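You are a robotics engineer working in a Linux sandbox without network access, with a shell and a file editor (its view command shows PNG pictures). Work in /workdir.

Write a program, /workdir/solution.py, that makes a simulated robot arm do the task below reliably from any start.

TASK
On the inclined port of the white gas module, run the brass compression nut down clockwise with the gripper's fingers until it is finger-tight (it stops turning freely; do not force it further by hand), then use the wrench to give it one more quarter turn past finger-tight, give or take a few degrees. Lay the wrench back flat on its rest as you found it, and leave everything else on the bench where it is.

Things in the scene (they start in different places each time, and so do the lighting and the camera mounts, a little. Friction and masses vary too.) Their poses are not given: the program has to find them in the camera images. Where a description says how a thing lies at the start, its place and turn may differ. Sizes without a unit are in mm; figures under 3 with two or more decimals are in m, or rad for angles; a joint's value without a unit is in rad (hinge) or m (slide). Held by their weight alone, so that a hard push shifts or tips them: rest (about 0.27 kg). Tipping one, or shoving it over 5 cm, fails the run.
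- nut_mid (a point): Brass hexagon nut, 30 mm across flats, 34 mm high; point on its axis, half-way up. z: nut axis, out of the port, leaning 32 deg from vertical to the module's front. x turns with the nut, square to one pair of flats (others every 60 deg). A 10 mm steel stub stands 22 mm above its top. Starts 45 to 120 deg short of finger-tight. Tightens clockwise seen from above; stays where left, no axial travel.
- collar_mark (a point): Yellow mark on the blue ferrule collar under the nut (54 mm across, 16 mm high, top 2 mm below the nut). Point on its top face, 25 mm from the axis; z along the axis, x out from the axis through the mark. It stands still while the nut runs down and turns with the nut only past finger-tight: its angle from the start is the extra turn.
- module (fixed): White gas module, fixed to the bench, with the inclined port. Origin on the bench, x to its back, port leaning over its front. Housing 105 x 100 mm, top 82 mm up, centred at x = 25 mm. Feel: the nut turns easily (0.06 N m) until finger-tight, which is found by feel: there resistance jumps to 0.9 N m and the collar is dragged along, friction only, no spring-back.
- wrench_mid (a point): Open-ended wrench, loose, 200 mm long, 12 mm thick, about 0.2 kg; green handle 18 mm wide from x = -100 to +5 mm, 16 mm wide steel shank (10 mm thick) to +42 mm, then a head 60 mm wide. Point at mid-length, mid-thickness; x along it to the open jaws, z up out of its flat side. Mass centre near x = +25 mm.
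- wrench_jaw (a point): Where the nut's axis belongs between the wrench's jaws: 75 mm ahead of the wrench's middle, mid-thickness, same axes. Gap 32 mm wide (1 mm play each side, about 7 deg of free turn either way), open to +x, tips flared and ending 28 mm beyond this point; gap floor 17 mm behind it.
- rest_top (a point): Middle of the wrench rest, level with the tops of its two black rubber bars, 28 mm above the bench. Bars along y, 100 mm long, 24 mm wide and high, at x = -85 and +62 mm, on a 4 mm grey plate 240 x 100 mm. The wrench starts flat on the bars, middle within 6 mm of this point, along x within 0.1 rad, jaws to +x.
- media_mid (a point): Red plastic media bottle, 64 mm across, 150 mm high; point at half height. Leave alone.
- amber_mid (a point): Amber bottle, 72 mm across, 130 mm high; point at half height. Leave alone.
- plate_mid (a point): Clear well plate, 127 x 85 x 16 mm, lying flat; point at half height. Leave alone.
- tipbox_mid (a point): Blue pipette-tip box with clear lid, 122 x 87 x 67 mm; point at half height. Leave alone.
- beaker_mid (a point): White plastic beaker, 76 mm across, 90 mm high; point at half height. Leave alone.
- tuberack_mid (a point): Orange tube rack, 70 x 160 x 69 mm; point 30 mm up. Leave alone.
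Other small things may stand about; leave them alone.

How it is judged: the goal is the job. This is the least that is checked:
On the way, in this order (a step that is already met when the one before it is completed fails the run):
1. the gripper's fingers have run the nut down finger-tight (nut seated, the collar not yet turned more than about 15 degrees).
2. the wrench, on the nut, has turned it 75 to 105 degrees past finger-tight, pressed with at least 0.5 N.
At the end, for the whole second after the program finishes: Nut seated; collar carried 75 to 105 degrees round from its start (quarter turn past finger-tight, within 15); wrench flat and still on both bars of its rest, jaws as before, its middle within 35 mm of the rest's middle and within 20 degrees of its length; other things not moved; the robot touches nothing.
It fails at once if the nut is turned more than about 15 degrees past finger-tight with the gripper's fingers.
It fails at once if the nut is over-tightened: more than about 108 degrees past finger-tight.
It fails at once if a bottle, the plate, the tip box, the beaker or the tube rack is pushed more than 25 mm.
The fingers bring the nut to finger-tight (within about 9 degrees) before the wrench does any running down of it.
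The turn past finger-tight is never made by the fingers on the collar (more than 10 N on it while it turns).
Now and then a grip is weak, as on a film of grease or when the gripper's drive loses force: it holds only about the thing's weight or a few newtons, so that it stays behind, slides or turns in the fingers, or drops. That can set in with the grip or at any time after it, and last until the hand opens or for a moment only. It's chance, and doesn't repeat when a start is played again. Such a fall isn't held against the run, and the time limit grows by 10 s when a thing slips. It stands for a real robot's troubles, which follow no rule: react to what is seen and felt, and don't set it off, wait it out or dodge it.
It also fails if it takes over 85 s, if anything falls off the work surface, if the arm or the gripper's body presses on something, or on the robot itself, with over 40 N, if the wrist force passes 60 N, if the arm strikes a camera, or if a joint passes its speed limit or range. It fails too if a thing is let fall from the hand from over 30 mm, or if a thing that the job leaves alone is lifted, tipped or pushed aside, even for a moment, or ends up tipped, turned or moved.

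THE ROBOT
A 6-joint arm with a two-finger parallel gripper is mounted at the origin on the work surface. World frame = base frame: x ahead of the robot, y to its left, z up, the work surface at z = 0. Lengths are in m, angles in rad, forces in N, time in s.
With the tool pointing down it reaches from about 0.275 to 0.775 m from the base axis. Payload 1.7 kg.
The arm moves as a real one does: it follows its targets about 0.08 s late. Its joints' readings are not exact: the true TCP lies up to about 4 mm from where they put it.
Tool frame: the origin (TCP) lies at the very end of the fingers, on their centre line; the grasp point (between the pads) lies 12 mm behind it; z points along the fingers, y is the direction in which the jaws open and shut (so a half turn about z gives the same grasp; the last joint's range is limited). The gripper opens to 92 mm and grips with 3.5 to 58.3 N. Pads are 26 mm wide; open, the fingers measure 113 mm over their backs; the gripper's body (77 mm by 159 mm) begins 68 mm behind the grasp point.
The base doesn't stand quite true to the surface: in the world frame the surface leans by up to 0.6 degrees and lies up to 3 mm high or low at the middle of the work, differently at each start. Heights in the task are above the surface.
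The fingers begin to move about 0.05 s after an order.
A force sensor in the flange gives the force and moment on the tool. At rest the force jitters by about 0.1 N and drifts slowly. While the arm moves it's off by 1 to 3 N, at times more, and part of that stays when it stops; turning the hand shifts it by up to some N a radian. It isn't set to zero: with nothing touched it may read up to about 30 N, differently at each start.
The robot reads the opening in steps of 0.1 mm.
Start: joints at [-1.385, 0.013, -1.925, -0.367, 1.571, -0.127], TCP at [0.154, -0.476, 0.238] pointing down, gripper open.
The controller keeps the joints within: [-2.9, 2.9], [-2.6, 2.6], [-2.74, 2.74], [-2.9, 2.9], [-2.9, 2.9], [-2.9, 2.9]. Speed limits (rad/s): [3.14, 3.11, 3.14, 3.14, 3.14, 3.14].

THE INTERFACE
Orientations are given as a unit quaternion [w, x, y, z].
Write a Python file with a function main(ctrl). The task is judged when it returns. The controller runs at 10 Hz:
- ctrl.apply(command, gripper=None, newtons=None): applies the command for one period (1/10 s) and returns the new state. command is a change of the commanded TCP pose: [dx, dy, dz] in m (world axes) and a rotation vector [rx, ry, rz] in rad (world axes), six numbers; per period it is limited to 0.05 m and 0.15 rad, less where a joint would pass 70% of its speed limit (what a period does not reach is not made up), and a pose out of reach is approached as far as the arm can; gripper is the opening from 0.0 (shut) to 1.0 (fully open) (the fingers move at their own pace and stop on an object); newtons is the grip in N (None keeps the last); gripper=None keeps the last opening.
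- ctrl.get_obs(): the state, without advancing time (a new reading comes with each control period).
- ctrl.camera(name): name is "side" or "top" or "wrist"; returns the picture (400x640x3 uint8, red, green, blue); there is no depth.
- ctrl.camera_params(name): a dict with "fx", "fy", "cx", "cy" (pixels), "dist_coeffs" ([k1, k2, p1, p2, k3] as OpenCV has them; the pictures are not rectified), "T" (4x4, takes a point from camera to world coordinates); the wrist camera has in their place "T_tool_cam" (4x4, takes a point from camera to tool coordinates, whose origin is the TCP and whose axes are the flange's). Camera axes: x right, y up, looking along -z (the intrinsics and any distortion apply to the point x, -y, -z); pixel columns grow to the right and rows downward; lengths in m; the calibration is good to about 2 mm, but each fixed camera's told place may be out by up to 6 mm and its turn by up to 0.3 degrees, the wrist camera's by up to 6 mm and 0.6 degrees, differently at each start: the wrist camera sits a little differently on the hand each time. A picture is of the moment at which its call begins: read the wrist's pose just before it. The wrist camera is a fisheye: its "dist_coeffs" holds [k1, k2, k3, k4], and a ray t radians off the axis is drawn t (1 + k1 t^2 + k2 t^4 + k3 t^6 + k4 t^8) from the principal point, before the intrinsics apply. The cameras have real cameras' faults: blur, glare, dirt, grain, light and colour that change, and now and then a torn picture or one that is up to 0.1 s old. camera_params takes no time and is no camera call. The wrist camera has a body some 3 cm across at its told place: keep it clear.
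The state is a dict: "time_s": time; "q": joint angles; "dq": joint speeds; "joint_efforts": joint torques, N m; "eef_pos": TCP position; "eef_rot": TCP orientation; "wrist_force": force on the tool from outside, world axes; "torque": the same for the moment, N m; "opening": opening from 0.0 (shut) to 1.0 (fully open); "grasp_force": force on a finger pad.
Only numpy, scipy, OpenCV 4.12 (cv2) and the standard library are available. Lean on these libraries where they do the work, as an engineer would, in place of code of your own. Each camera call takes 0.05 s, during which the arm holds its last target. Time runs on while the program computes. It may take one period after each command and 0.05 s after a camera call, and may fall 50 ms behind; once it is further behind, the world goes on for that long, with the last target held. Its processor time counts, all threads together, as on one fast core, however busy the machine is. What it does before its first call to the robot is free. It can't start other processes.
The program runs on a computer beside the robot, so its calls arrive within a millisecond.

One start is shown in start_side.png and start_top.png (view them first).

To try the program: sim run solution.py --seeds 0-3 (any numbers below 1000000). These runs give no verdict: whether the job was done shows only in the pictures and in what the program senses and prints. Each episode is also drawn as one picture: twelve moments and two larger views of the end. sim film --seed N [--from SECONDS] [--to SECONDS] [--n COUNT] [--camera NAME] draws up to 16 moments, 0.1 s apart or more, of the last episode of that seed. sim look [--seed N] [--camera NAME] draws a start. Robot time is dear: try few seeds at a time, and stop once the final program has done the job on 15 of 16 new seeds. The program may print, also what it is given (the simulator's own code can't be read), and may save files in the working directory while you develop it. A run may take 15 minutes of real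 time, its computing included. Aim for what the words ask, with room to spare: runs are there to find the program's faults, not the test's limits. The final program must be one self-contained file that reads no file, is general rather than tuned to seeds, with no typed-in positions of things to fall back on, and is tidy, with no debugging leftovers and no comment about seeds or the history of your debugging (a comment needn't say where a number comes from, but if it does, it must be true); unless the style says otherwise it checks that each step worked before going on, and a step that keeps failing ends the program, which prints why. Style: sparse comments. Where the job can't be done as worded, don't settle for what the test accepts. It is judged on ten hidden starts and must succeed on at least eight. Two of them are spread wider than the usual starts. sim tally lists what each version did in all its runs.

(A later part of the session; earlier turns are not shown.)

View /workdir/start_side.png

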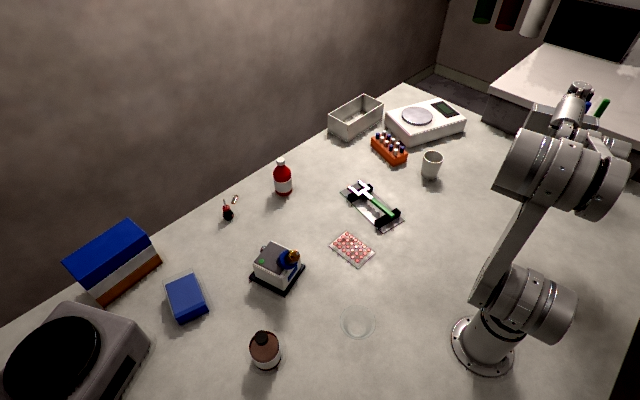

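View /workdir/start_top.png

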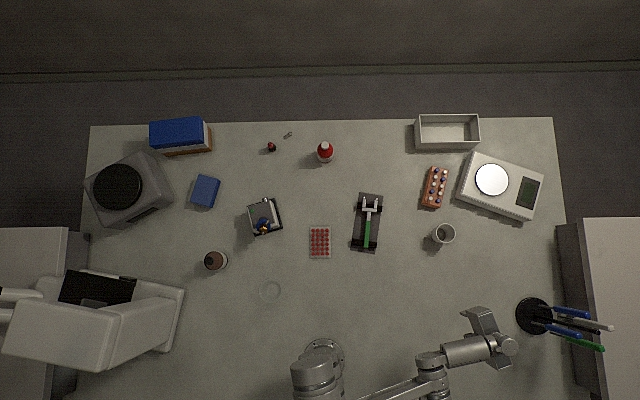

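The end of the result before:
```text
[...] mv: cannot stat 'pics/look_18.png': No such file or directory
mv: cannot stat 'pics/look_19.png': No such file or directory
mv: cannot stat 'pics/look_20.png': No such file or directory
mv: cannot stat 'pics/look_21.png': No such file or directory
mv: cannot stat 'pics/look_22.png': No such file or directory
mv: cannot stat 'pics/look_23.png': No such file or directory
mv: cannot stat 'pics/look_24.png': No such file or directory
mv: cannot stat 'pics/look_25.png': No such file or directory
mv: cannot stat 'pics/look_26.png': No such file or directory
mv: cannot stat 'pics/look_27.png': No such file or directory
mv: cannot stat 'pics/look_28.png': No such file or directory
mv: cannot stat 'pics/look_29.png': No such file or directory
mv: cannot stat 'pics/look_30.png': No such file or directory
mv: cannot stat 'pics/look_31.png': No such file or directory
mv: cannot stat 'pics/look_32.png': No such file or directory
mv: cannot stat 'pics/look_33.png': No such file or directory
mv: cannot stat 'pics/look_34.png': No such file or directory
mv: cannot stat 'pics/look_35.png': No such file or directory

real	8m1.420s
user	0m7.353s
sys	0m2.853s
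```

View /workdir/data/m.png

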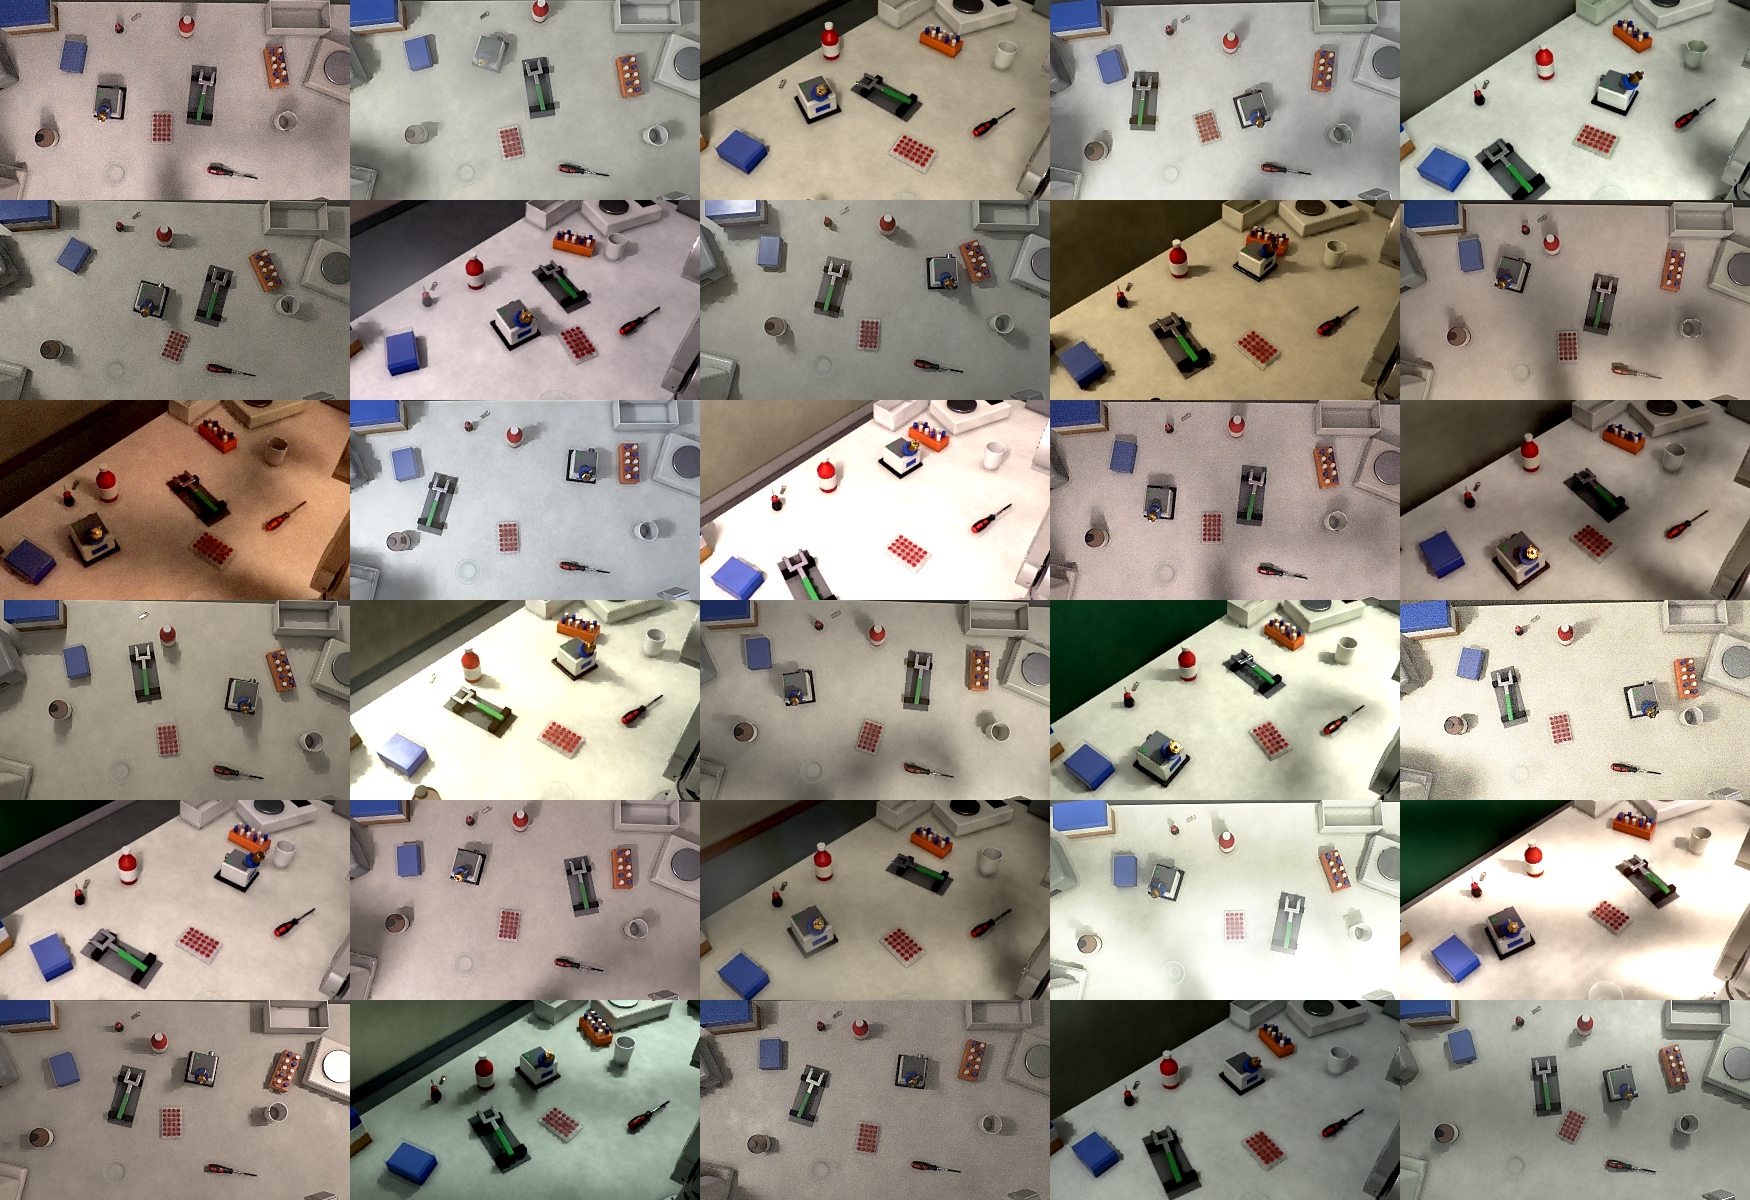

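```bash
cd /workdir; ls data/look | tr '\n' ' '; ls pics | tr '\n' ' '; mkdir -p data/L; python3 - <<'E'
import os,shutil
for n in range(7,79):
    s=(n-7)//2;c=['top','side'][(n-7)%2]
    for f in (f'pics/look_{n}.png',f'data/look/top_{n}.png'):
        if os.path.exists(f): shutil.copy(f,f'data/L/{c}_{s}.png');break
    else: print('missing',n)
import cv2,numpy as np
I=[cv2.imread(f'data/L/top_{i}.png')[115:315,150:500] for i in range(16,36)]
cv2.imwrite('data/m.png',np.vstack([np.hstack(I[k:k+5]) for k in range(0,20,5)]))
E
```

View /workdir/data/m.png

```text
top_1.png top_10.png top_11.png top_12.png top_13.png top_14.png top_15.png top_16.png top_17.png top_18.png top_19.png top_2.png top_20.png top_21.png top_22.png top_23.png top_24.png top_25.png top_26.png top_27.png top_28.png top_29.png top_3.png top_30.png top_31.png top_32.png top_33.png top_34.png top_35.png top_4.png top_5.png top_6.png top_7.png top_8.png top_9.png look_36.png look_37.png look_38.png look_39.png look_40.png look_41.png look_42.png look_43.png look_44.png look_45.png look_46.png look_47.png look_48.png look_49.png look_50.png look_51.png look_52.png look_53.png look_54.png look_55.png look_56.png look_57.png look_58.png look_59.png look_60.png look_61.png look_62.png look_63.png look_64.png look_65.png look_66.png look_67.png look_68.png look_69.png look_70.png look_71.png look_72.png look_73.png look_74.png look_75.png look_76.png look_77.png look_78.png
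```

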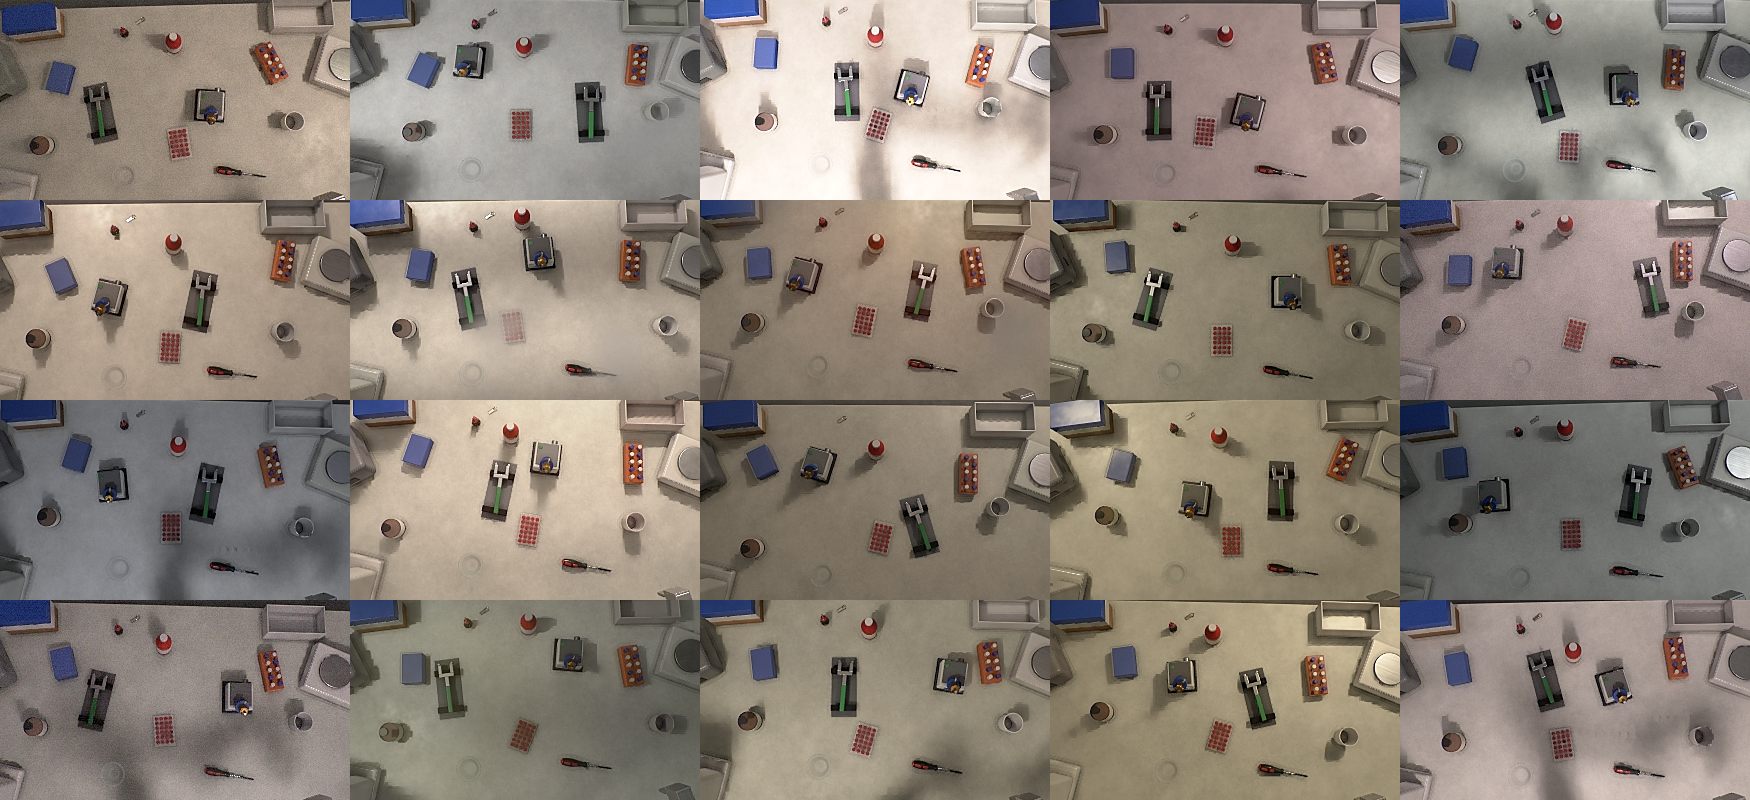

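```bash
cd /workdir; cat > dev/p1.py <<'E'
import numpy as np, cv2, pickle
from scipy.spatial.transform import Rotation as Rot
def R_of(o):
    w,x,y,z=o['eef_rot']; return Rot.from_quat([x,y,z,w]).as_matrix()
def main(ctrl):
    log=[];shots=[]
    o=ctrl.get_obs(); S=dict(p=o['eef_pos'].copy(),R=R_of(o))
    P={n:ctrl.camera_params(n) for n in ['top','side','wrist']}
    fixed={n:ctrl.camera(n) for n in ['top','side']}
    def back(u,v,z):
        c=P['top'];K=np.array([[c['fx'],0,c['cx']],[0,c['fy'],c['cy']],[0,0,1]])
        x,y=cv2.undistortPoints(np.array([[[u,v]]],float),K,c['dist_coeffs'])[0,0]
        d=c['T'][:3,:3]@[x,-y,-1];t=c['T'][:3,3];return t+d*(z-t[2])/d[2]
    def move(p,R,g=None):
        p0,R0=S['p'],S['R'];rv=Rot.from_matrix(R@R0.T).as_rotvec()
        n=int(max(np.linalg.norm(p-p0)/.022,np.linalg.norm(rv)/.07,4))+1
        s=np.linspace(0,1,n+1);s=s*s*(3-2*s)
        for a,b in zip(s[:-1],s[1:]):
            o=ctrl.apply(np.r_[(p-p0)*(b-a),rv*(b-a)],g);log.append((o,p0+(p-p0)*b,Rot.from_rotvec(rv*b).as_matrix()@R0))
        S['p'],S['R']=p,R
        for i in range(5): log.append((ctrl.apply(np.zeros(6)),p,R))
        o=ctrl.get_obs();shots.append((o,ctrl.camera('wrist')))
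    nut=back(296,227.5,.14);h=back(361,221.5,.04)
    print(nut,h)
    D=np.diag([1.,-1,-1]);Z=lambda a:Rot.from_euler('z',a,degrees=True).as_matrix();Y=lambda a:Rot.from_euler('y',a,degrees=True).as_matrix()
    move(h+[0,0,.17],Z(-12)@D)
    move(h+[.04,-.008,.06],Z(-12)@D)
    move(h+[.04,-.008,.02],Z(-12)@D,.5)
    move(h+[.04,0,.2],Z(-12)@D,1.)
    move(nut+[-.02,0,.1],Z(-12)@D)
    F=Z(-12)@Y(-32);a=F[:,2]
    move(nut+a*.08,F@D)
    move(nut+a*.055,F@D)
    move(nut+a*.055,F@Z(-70)@D)
    move(nut+a*.055,F@Z(70)@D)
    move(nut+a*.055-F[:,0]*.066,F@D)
    move(nut+a*.0-F[:,0]*.066,F@D)
    move(nut+a*.1,F@D,0.)
    move(nut+a*.1,F@D,0.)
    pickle.dump(dict(log=log,shots=shots,P=P,fixed=fixed),open('data/e2.pkl','wb'))
E
sim run dev/p1.py --seeds 2; python3 - <<'E'
import pickle,cv2,numpy as np
d=pickle.load(open('/workdir/data/e2.pkl','rb'))
I=[cv2.resize(s[1][90:310,200:440,::-1],None,fx=2,fy=2,interpolation=cv2.INTER_CUBIC) for s in d['shots']]
del I[11]
cv2.imwrite('/workdir/data/m.png',np.vstack([np.hstack(I[k:k+4]) for k in range(0,12,4)]))
E
```

View /workdir/data/m.png

```text
seed 2: ran (24.05 s)
  peaks (forces smoothed over 0.04 s; joint_speed as a share of its limit): {'wrist_N': 1.41, 'joint_speed': 0.7}
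  printed:
    [0.48945742 0.07604146 0.14      ] [ 0.52583252 -0.17350524  0.04      ]
seed 2 drawn, picture: /workdir/pics/film_2_2.png
1 run
```

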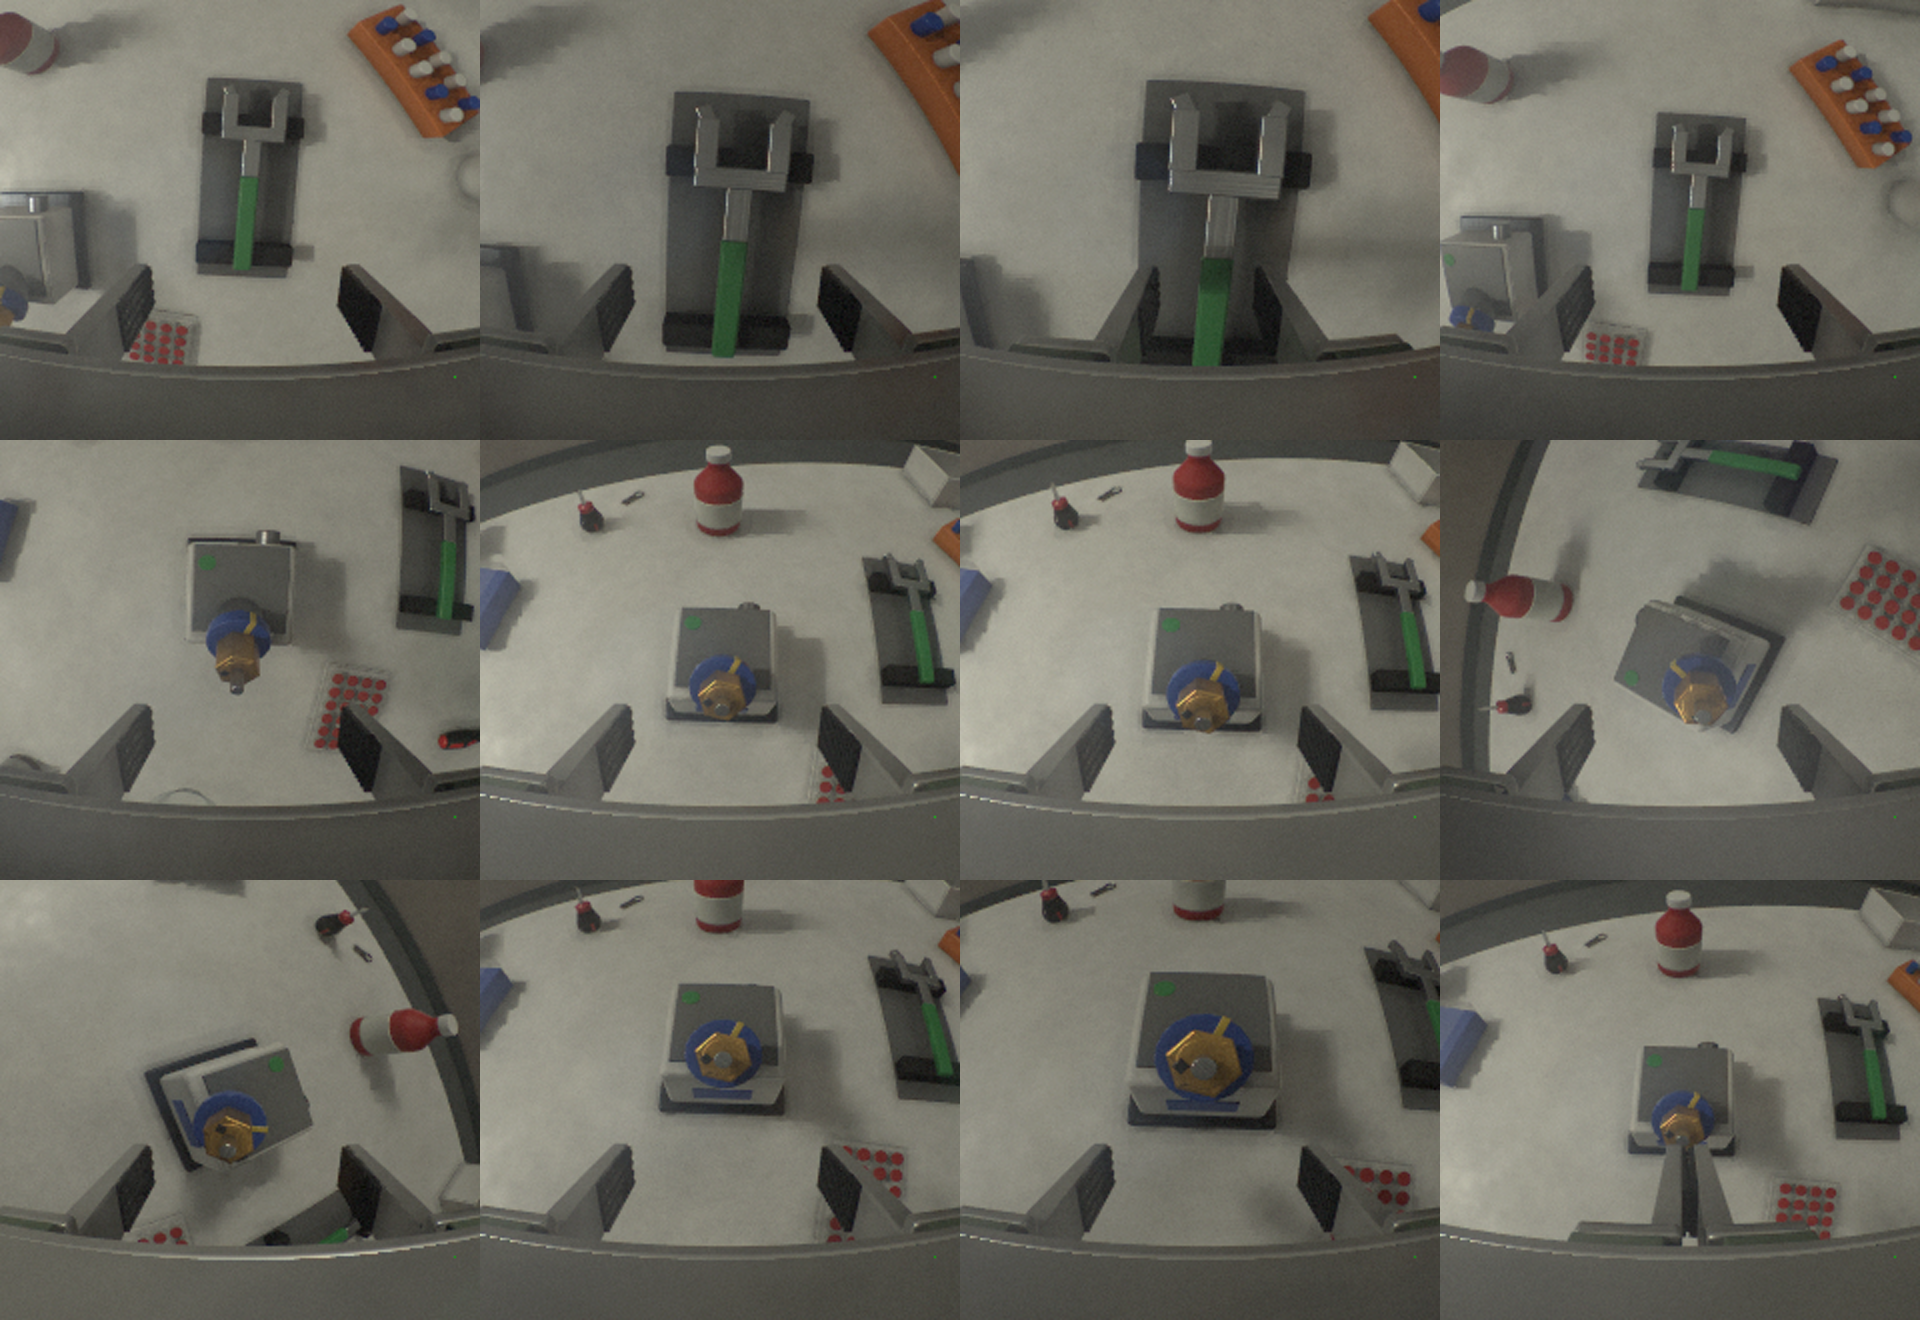

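```bash
cd /workdir; cat > dev/kin.py <<'E'
import pickle,cv2,numpy as np
from scipy.spatial.transform import Rotation as Rot
np.set_printoptions(precision=4,suppress=True,linewidth=200)
d=pickle.load(open('data/e2.pkl','rb'));L=d['log']
def R_of(o):
    w,x,y,z=o['eef_rot']; return Rot.from_quat([x,y,z,w]).as_matrix()
print(d['P']['wrist'])
for o,p,R in L[::3]:
    print('%.1f'%o['time_s'],o['q'].round(2),((o['eef_pos']-p)*1e3).round(1),np.degrees(Rot.from_matrix(R_of(o)@R.T).as_rotvec()).round(2),o['wrist_force'].round(2),o['torque'].round(3),round(o['opening'],3),round(o['grasp_force'],1))
Q=np.array([o['q'] for o,_,_ in L]);P=np.array([o['eef_pos'] for o,_,_ in L]);RR=np.array([R_of(o) for o,_,_ in L])
import itertools
best=[]
ax={'x':[1,0,0],'y':[0,1,0],'z':[0,0,1]}
for s2 in (1,-1):
 for a5,s5,a6,s6 in itertools.product('xz',(1,-1),'xyz',(1,-1)):
    A=np.array([[0,0,1],[0,s2,0],[0,-s2,0],[0,s2,0],np.multiply(ax[a5],s5),np.multiply(ax[a6],s6)],float)
    Rs=[];R=np.eye(3)[None]
    for j in range(6):
        R=R@Rot.from_rotvec(Q[:,j:j+1]*A[j]).as_matrix();Rs.append(R)
    E=R.transpose(0,2,1)@RR
    best.append((E.std(0).max(),A,E.mean(0),Rs))
best.sort(key=lambda b:b[0]);e,A,E,Rs=best[0];print([b[0] for b in best[:3]],A,E)
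M=np.concatenate([np.broadcast_to(np.eye(3),Rs[0].shape)]+Rs,2).reshape(-1,21)
x=np.linalg.lstsq(M,P.ravel(),rcond=1e-4)[0];print(x.reshape(-1,3),np.abs(M@x-P.ravel()).max())
I=[cv2.resize(d['shots'][k][1][150:250,270:370,::-1],None,fx=6,fy=6,interpolation=cv2.INTER_CUBIC) for k in (4,6,7,8,10)]+[cv2.resize(d['shots'][2][1][130:230,280:380,::-1],None,fx=6,fy=6,interpolation=cv2.INTER_CUBIC)]
cv2.imwrite('/workdir/data/m.png',np.vstack([np.hstack(I[k:k+3]) for k in (0,3)])*1.5)
E
python3 dev/kin.py
```

View /workdir/data/m.png

```text
{'fx': 180.91111111111113, 'fy': 161.01111111111112, 'cx': 318.78333333333336, 'cy': 205.5, 'dist_coeffs': array([-0.0148, -0.0311,  0.0097, -0.001 ]), 'T_tool_cam': array([[-0.0006,  0.9714,  0.2374,  0.0664],
       [ 1.    ,  0.0007, -0.0005, -0.0025],
       [-0.0007,  0.2374, -0.9714, -0.161 ],
       [ 0.    ,  0.    ,  0.    ,  1.    ]])}
0.2 [-1.38  0.01 -1.93 -0.37  1.57 -0.13] [-2.2 -1.8  0.2] [-0.   -0.   -0.35] [-0.76 -1.77 -7.11] [ 0.027 -0.084  0.024] 1.0 0.0
0.5 [-1.33 -0.02 -1.96 -0.37  1.57 -0.14] [-9.9 -8.   0.9] [ 0.    0.   -1.61] [-0.62 -2.81 -6.82] [ 0.032 -0.087  0.037] 1.0 0.0
0.8 [-1.2  -0.06 -2.02 -0.38  1.57 -0.15] [-14.9 -12.1   1.6] [-0.04 -0.01 -2.43] [-0.89 -1.53 -4.81] [ 0.04  -0.093  0.014] 1.0 0.0
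1.1 [-1.02 -0.08 -2.06 -0.4   1.57 -0.16] [-17.7 -14.2   2.4] [-0.1  -0.05 -2.85] [ 0.02 -1.65 -6.46] [ 0.067 -0.089  0.017] 1.0 0.0
1.4 [-0.81 -0.05 -2.04 -0.42  1.57 -0.17] [-18.8 -13.1   2.9] [-0.13 -0.12 -2.82] [ 1.2  -2.31 -9.06] [ 0.088 -0.074  0.006] 1.0 0.0
1.7 [-0.62  0.05 -1.96 -0.44  1.57 -0.18] [-16.2 -11.    3. ] [-0.1  -0.14 -2.36] [-0.08 -0.6  -7.93] [ 0.109 -0.07  -0.018] 1.0 0.0
2.0 [-0.49  0.15 -1.87 -0.45  1.57 -0.21] [-10.7  -6.7   2.6] [-0.08 -0.15 -1.49] [-1.84  1.92 -7.21] [ 0.102 -0.068 -0.014] 1.0 0.0
2.3 [-0.44  0.21 -1.8  -0.44  1.57 -0.22] [-1.3 -1.3  1.4] [-0.09 -0.2  -0.23] [ 0.08  0.78 -6.47] [ 0.112 -0.071 -0.015] 1.0 0.0
2.6 [-0.43  0.21 -1.8  -0.44  1.57 -0.22] [-0.1 -0.1  0.5] [-0.04 -0.08  0.01] [-0.26  0.32 -6.83] [ 0.095 -0.044 -0.003] 1.0 0.0
3.0 [-0.43  0.22 -1.8  -0.45  1.57 -0.22] [-2.3  0.1  7.4] [-0.04 -0.08  0.01] [-0.94  0.53 -6.31] [ 0.12  -0.004 -0.006] 1.0 0.0
3.2 [-0.43  0.38 -1.8  -0.61  1.57 -0.22] [-6.3  0.2 21.5] [-0.09 -0.2   0.07] [-1.23  0.27 -6.39] [ 0.099 -0.046 -0.009] 1.0 0.0
3.5 [-0.42  0.53 -1.78 -0.73  1.57 -0.21] [-2.2  0.1 -4.3] [0.23 0.51 0.05] [ 0.03  0.56 -7.2 ] [ 0.083 -0.058 -0.003] 1.0 0.0
3.9 [-0.42  0.52 -1.78 -0.73  1.57 -0.21] [-0.2 -0.3  0.2] [-0.   -0.01  0.02] [-0.77  1.14 -5.94] [ 0.094 -0.041 -0.015] 1.0 0.0
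4.2 [-0.42  0.53 -1.78 -0.75  1.57 -0.21] [ 3.1 -1.6 14. ] [-0.33 -0.75  0.01] [-1.16  1.44 -4.88] [ 0.082 -0.048 -0.025] 0.685 0.0
4.5 [-0.42  0.61 -1.79 -0.83  1.57 -0.21] [-0.1 -0.2  2.7] [0.01 0.01 0.01] [-1.77  2.31 -6.09] [ 0.085 -0.035 -0.025] 0.5 0.0
4.8 [-0.42  0.62 -1.8  -0.84  1.57 -0.21] [-0.1 -0.2 -0.5] [0.01 0.02 0.01] [-0.02  0.88 -5.99] [ 0.084 -0.03  -0.006] 0.5 0.0
5.2 [-0.42  0.61 -1.8  -0.84  1.57 -0.21] [ 0.1 -0.5 -4.8] [-0.03 -0.08 -0.01] [-0.42  0.02 -7.01] [ 0.089 -0.055 -0.009] 0.563 0.0
5.5 [-0.41  0.49 -1.77 -0.69  1.57 -0.2 ] [ -2.   -0.3 -23.3] [ 0.13  0.28 -0.02] [-0.71 -0.1  -8.07] [ 0.106 -0.046 -0.009] 0.997 0.0
5.8 [-0.41  0.34 -1.67 -0.44  1.57 -0.2 ] [ -0.4  -0.8 -16.4] [-0.05 -0.14 -0.01] [ 0.21  0.24 -6.93] [ 0.111 -0.051 -0.014] 1.0 0.0
6.0 [-0.4   0.29 -1.6  -0.32  1.57 -0.2 ] [ 0.3 -0.3  2. ] [-0.11 -0.29  0.  ] [-0.68  1.08 -6.66] [ 0.102 -0.058 -0.016] 1.0 0.0
6.3 [-0.4   0.29 -1.6  -0.32  1.57 -0.2 ] [-0.2 -0.1  1.5] [-0.06 -0.16 -0.  ] [ 0.27  0.82 -7.07] [ 0.112 -0.029 -0.005] 1.0 0.0
6.7 [-0.4   0.28 -1.61 -0.32  1.57 -0.18] [ 3.6 -9.1 -2. ] [ 0.11  0.25 -0.1 ] [ 1.03  0.23 -8.11] [ 0.05  -0.064  0.002] 1.0 0.0
7.0 [-0.31  0.18 -1.74 -0.34  1.57 -0.1 ] [  6.9 -18.5  -1.8] [ 0.09  0.26 -0.07] [ 1.27 -0.59 -6.68] [ 0.083 -0.052 -0.004] 1.0 0.0
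7.3 [-0.18  0.04 -1.89 -0.36  1.57  0.03] [  7.1 -19.7  -1.3] [ 0.05  0.24 -0.02] [ 0.76  0.19 -5.54] [ 0.106 -0.036 -0.003] 1.0 0.0
7.6 [-0.03 -0.04 -1.98 -0.36  1.57  0.18] [  4.3 -12.2  -0.7] [0.02 0.14 0.08] [ 0.28  0.12 -5.87] [ 0.13  -0.024 -0.009] 1.0 0.0
7.9 [ 0.03 -0.07 -2.   -0.36  1.57  0.24] [-0.1  0.2  0.2] [ 0.01 -0.01  0.08] [-0.78  0.22 -7.01] [ 0.131 -0.027  0.001] 1.0 0.0
8.2 [ 0.03 -0.07 -2.   -0.36  1.57  0.24] [-0.1  0.2  0.2] [-0.   -0.01  0.04] [ 0.1   0.12 -6.62] [ 0.105 -0.043 -0.005] 1.0 0.0
8.6 [ 0.03 -0.09 -2.05 -0.44  1.56  0.24] [ 4.2 -2.3  4.8] [ 0.47  2.16 -0.18] [ 0.84  0.56 -6.9 ] [ 0.099 -0.072 -0.009] 1.0 0.0
8.8 [ 0.08 -0.13 -2.36 -0.97  1.48  0.28] [ 3.9 -2.7  7.6] [ 0.86  3.72 -0.14] [-1.5   0.6  -5.27] [ 0.115  0.167 -0.008] 1.0 0.0
9.2 [ 0.13  0.04 -2.56 -1.54  1.4   0.29] [ 0.2 -1.6  1.4] [ 0.33  1.58 -0.09] [-0.51 -0.26 -7.17] [ 0.167  0.338 -0.006] 1.0 0.0
9.4 [ 0.13  0.07 -2.57 -1.59  1.39  0.3 ] [ 0.1 -1.1  0. ] [ 0.07  0.6  -0.08] [-1.21  0.55 -5.67] [ 0.145  0.278 -0.018] 1.0 0.0
9.8 [ 0.13  0.07 -2.57 -1.59  1.39  0.3 ] [-0.2 -0.1  4.2] [ 0.11  0.24 -0.01] [-1.58  0.36 -5.99] [ 0.147  0.274 -0.036] 1.0 0.0
10.1 [ 0.13  0.17 -2.55 -1.67  1.4   0.29] [-1.8  2.4  6.1] [0.08 0.27 0.17] [-0.48  0.18 -6.37] [ 0.153  0.294 -0.018] 1.0 0.0
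10.4 [ 0.12  0.21 -2.54 -1.71  1.4   0.29] [0.6 0.6 0.5] [0.07 0.51 0.08] [-1.5   0.98 -5.89] [ 0.146  0.274 -0.027] 1.0 0.0
10.7 [ 0.12  0.21 -2.54 -1.71  1.4   0.29] [ 0.7 -0.2  0.5] [0.07 0.51 0.  ] [-0.74  1.26 -6.05] [ 0.151  0.269 -0.021] 1.0 0.0
11.1 [ 0.12  0.21 -2.54 -1.71  1.4   0.34] [ 0.8 -0.3  0.6] [-0.89  0.7   1.65] [-1.04  1.56 -5.18] [ 0.147  0.271 -0.016] 1.0 0.0
11.3 [ 0.12  0.21 -2.54 -1.71  1.4   0.54] [ 1.  -0.3  1.1] [-1.61  0.78  3.02] [-1.83  0.36 -6.61] [ 0.141  0.264 -0.022] 1.0 0.0
11.7 [ 0.12  0.21 -2.54 -1.71  1.4   0.82] [ 1.5 -0.3  2.1] [-1.84  0.64  3.63] [-0.7  -1.1  -6.09] [0.129 0.261 0.008] 1.0 0.0
11.9 [ 0.12  0.21 -2.54 -1.72  1.41  1.12] [ 2.  -0.2  3.6] [-1.61  0.31  3.47] [-0.42 -0.93 -4.09] [0.1   0.255 0.015] 1.0 0.0
12.2 [ 0.12  0.21 -2.54 -1.72  1.41  1.36] [ 2.4 -0.2  4.9] [-0.95 -0.08  2.5 ] [-0.45 -1.95 -6.32] [0.073 0.25  0.03 ] 1.0 0.0
12.6 [ 0.12  0.21 -2.54 -1.73  1.41  1.49] [ 2.2 -0.2  4.5] [ 0.15 -0.31  0.74] [-1.15 -2.57 -6.1 ] [0.063 0.244 0.038] 1.0 0.0
12.8 [ 0.12  0.22 -2.54 -1.73  1.41  1.5 ] [ 1.  -0.3  1.5] [0.41 0.01 0.25] [-1.79 -1.95 -4.94] [0.065 0.262 0.037] 1.0 0.0
13.2 [ 0.12  0.22 -2.55 -1.73  1.41  1.5 ] [ 0.8 -0.4  1. ] [ 0.58  0.05 -0.04] [-1.45 -2.16 -5.55] [0.062 0.259 0.039] 1.0 0.0
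13.5 [ 0.12  0.22 -2.55 -1.73  1.41  1.44] [ 0.8 -0.4  0.9] [ 1.18 -0.08 -1.03] [-1.12 -1.83 -5.29] [0.063 0.262 0.032] 1.0 0.0
13.8 [ 0.12  0.22 -2.55 -1.72  1.41  1.29] [ 0.7 -0.4  0.8] [ 1.73 -0.15 -1.93] [-0.91 -2.06 -5.45] [0.07  0.252 0.032] 1.0 0.0
14.1 [ 0.12  0.22 -2.55 -1.72  1.41  1.08] [ 0.3 -0.4 -0.6] [ 2.12  0.02 -2.65] [ 0.21 -1.33 -5.3 ] [0.091 0.26  0.012] 1.0 0.0
14.4 [ 0.12  0.22 -2.55 -1.72  1.41  0.81] [-0.1 -0.8 -1.9] [ 2.33  0.22 -3.21] [-0.21 -1.   -5.89] [0.108 0.269 0.003] 1.0 0.0
14.7 [ 0.12  0.22 -2.55 -1.71  1.4   0.51] [-0.4 -1.4 -2.3] [ 2.37  0.31 -3.61] [-0.3   0.24 -5.1 ] [ 0.151  0.253 -0.006] 1.0 0.0
15.0 [ 0.12  0.22 -2.55 -1.71  1.4   0.2 ] [-0.5 -2.1 -2.5] [ 2.27  0.37 -3.82] [-2.13  1.15 -5.71] [ 0.149  0.276 -0.023] 1.0 0.0
15.3 [ 0.12  0.22 -2.55 -1.71  1.4  -0.1 ] [-0.5 -2.9 -2.5] [ 2.04  0.38 -3.82] [-1.93  2.32 -5.69] [ 0.146  0.295 -0.017] 1.0 0.0
15.6 [ 0.12  0.22 -2.54 -1.71  1.39 -0.39] [-0.5 -3.  -2.3] [ 1.7   0.38 -3.52] [-2.55  1.82 -6.22] [ 0.146  0.316 -0.022] 1.0 0.0
15.9 [ 0.12  0.22 -2.54 -1.71  1.39 -0.63] [-0.5 -3.  -2.2] [ 1.26  0.44 -2.97] [-2.18  3.21 -6.64] [ 0.136  0.317 -0.023] 1.0 0.0
16.2 [ 0.12  0.22 -2.54 -1.71  1.39 -0.81] [-0.3 -3.  -1.4] [ 0.74  0.37 -2.19] [-2.6   1.53 -7.61] [ 0.143  0.333 -0.01 ] 1.0 0.0
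16.5 [ 0.12  0.22 -2.54 -1.71  1.39 -0.91] [-0.2 -2.7 -0.8] [ 0.08  0.38 -1.14] [-2.49  1.66 -7.71] [ 0.121  0.359 -0.005] 1.0 0.0
16.8 [ 0.13  0.22 -2.54 -1.71  1.39 -0.93] [ 0.5 -0.7  0.5] [-0.34  0.27 -0.28] [-3.7   1.27 -7.97] [ 0.148  0.342 -0.018] 1.0 0.0
17.1 [ 0.13  0.22 -2.54 -1.71  1.39 -0.93] [ 0.7 -0.4  0.8] [-0.35  0.24 -0.23] [-3.53  1.43 -8.07] [ 0.141  0.336 -0.013] 1.0 0.0
17.4 [ 0.13  0.22 -2.55 -1.72  1.39 -0.87] [ 3.8 -0.5  3.6] [-1.3   0.21  1.39] [-2.54  2.5  -8.75] [ 0.13   0.327 -0.014] 1.0 0.0
17.8 [ 0.14  0.23 -2.57 -1.76  1.38 -0.67] [ 4.8 -0.8  4.1] [-2.05  0.5   2.74] [-3.02  1.37 -9.17] [ 0.142  0.334 -0.015] 1.0 0.0
18.1 [ 0.15  0.25 -2.61 -1.82  1.38 -0.37] [ 5.3 -0.8  4.3] [-2.29  0.65  3.34] [-1.5   1.39 -5.6 ] [ 0.159  0.321 -0.025] 1.0 0.0
18.4 [ 0.16  0.28 -2.65 -1.89  1.38 -0.06] [ 5.  -0.8  4. ] [-2.03  0.69  3.19] [-0.25  1.22 -5.83] [ 0.154  0.307 -0.023] 1.0 0.0
18.6 [ 0.17  0.32 -2.69 -1.95  1.37  0.19] [ 4.  -0.5  3.1] [-1.33  0.6   2.26] [-0.42  0.74 -5.67] [ 0.159  0.299 -0.011] 1.0 0.0
18.9 [ 0.18  0.34 -2.7  -1.99  1.37  0.33] [ 2.1 -0.2  1.7] [-0.2   0.42  0.51] [-0.8   1.59 -6.15] [ 0.148  0.29  -0.023] 1.0 0.0
19.2 [ 0.18  0.34 -2.7  -1.99  1.37  0.34] [ 1.  -0.3  0.9] [0.08 0.45 0.01] [-1.14  1.14 -5.91] [ 0.153  0.282 -0.024] 1.0 0.0
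19.6 [ 0.18  0.35 -2.7  -2.    1.37  0.34] [-1.9  0.4  5.4] [0.11 0.32 0.01] [-1.5   0.74 -5.17] [ 0.136  0.27  -0.029] 1.0 0.0
19.9 [ 0.16  0.58 -2.63 -2.15  1.38  0.32] [-6.   2.7  8.6] [0.03 0.61 0.17] [-2.76  2.15 -6.49] [ 0.149  0.285 -0.025] 1.0 0.0
20.2 [ 0.15  0.66 -2.59 -2.19  1.39  0.31] [-0.8  0.9 -1.4] [0.02 0.78 0.13] [-1.59  1.45 -6.31] [ 0.16   0.269 -0.029] 1.0 0.0
20.5 [ 0.15  0.66 -2.59 -2.19  1.39  0.31] [ 0.1 -0.2  0.5] [0.07 0.54 0.01] [-1.15  1.07 -6.38] [ 0.158  0.282 -0.022] 1.0 0.0
20.9 [ 0.15  0.43 -2.61 -1.98  1.39  0.31] [  0.3  -0.3 -25. ] [-0.01  1.09 -0.02] [-1.01  0.32 -7.38] [ 0.165  0.298 -0.015] 0.399 0.0
21.1 [ 0.15 -0.03 -2.59 -1.53  1.39  0.31] [ 1.5 -0.1  1. ] [ 0.22 -0.5   0.01] [-2.5  -0.17 -4.59] [ 0.144  0.215 -0.022] 0.005 0.0
21.4 [ 0.14 -0.05 -2.58 -1.49  1.39  0.31] [ 1.2 -0.3  1.6] [ 0.1   0.34 -0.01] [-1.48  0.8  -5.87] [ 0.152  0.29  -0.019] 0.005 0.0
21.8 [ 0.14 -0.05 -2.58 -1.49  1.39  0.31] [ 1.  -0.3  0.7] [ 0.08  0.49 -0.  ] [-0.96  0.56 -5.46] [ 0.138  0.286 -0.018] 0.005 0.0
22.1 [ 0.14 -0.05 -2.58 -1.49  1.39  0.31] [ 0.7 -0.4  0.2] [ 0.07  0.55 -0.  ] [-0.71  0.05 -5.63] [ 0.154  0.276 -0.005] 0.005 0.0
22.4 [ 0.14 -0.05 -2.58 -1.49  1.39  0.31] [ 0.7 -0.4  0.2] [ 0.07  0.56 -0.  ] [-0.76  0.14 -5.59] [ 0.15   0.283 -0.002] 0.005 0.0
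22.7 [ 0.14 -0.05 -2.58 -1.49  1.39  0.31] [ 0.7 -0.4  0.2] [ 0.07  0.56 -0.  ] [-0.76  0.05 -5.43] [ 0.156  0.282 -0.016] 0.005 0.0
[np.float64(2.299772553181759e-16), np.float64(0.08547139262169537), np.float64(0.0861332730116081)] [[ 0.  0.  1.]
 [ 0.  1.  0.]
 [ 0. -1.  0.]
 [ 0.  1.  0.]
 [ 0.  0.  1.]
 [ 0. -1.  0.]] [[ 0. -1. -0.]
 [ 0.  0. -1.]
 [ 1.  0.  0.]]
[[ 0.     -0.      0.1298]
 [ 0.      0.0158  0.1298]
 [ 0.      0.0158  0.3156]
 [ 0.      0.0158  0.3135]
 [ 0.      0.0158  0.0997]
 [-0.     -0.112   0.0997]
 [-0.     -0.112   0.    ]] 5.551115123125783e-16
[ WARN:0@1.518] global loadsave.cpp:1063 imwrite_ Unsupported depth image for selected encoder is fallbacked to CV_8U.
```

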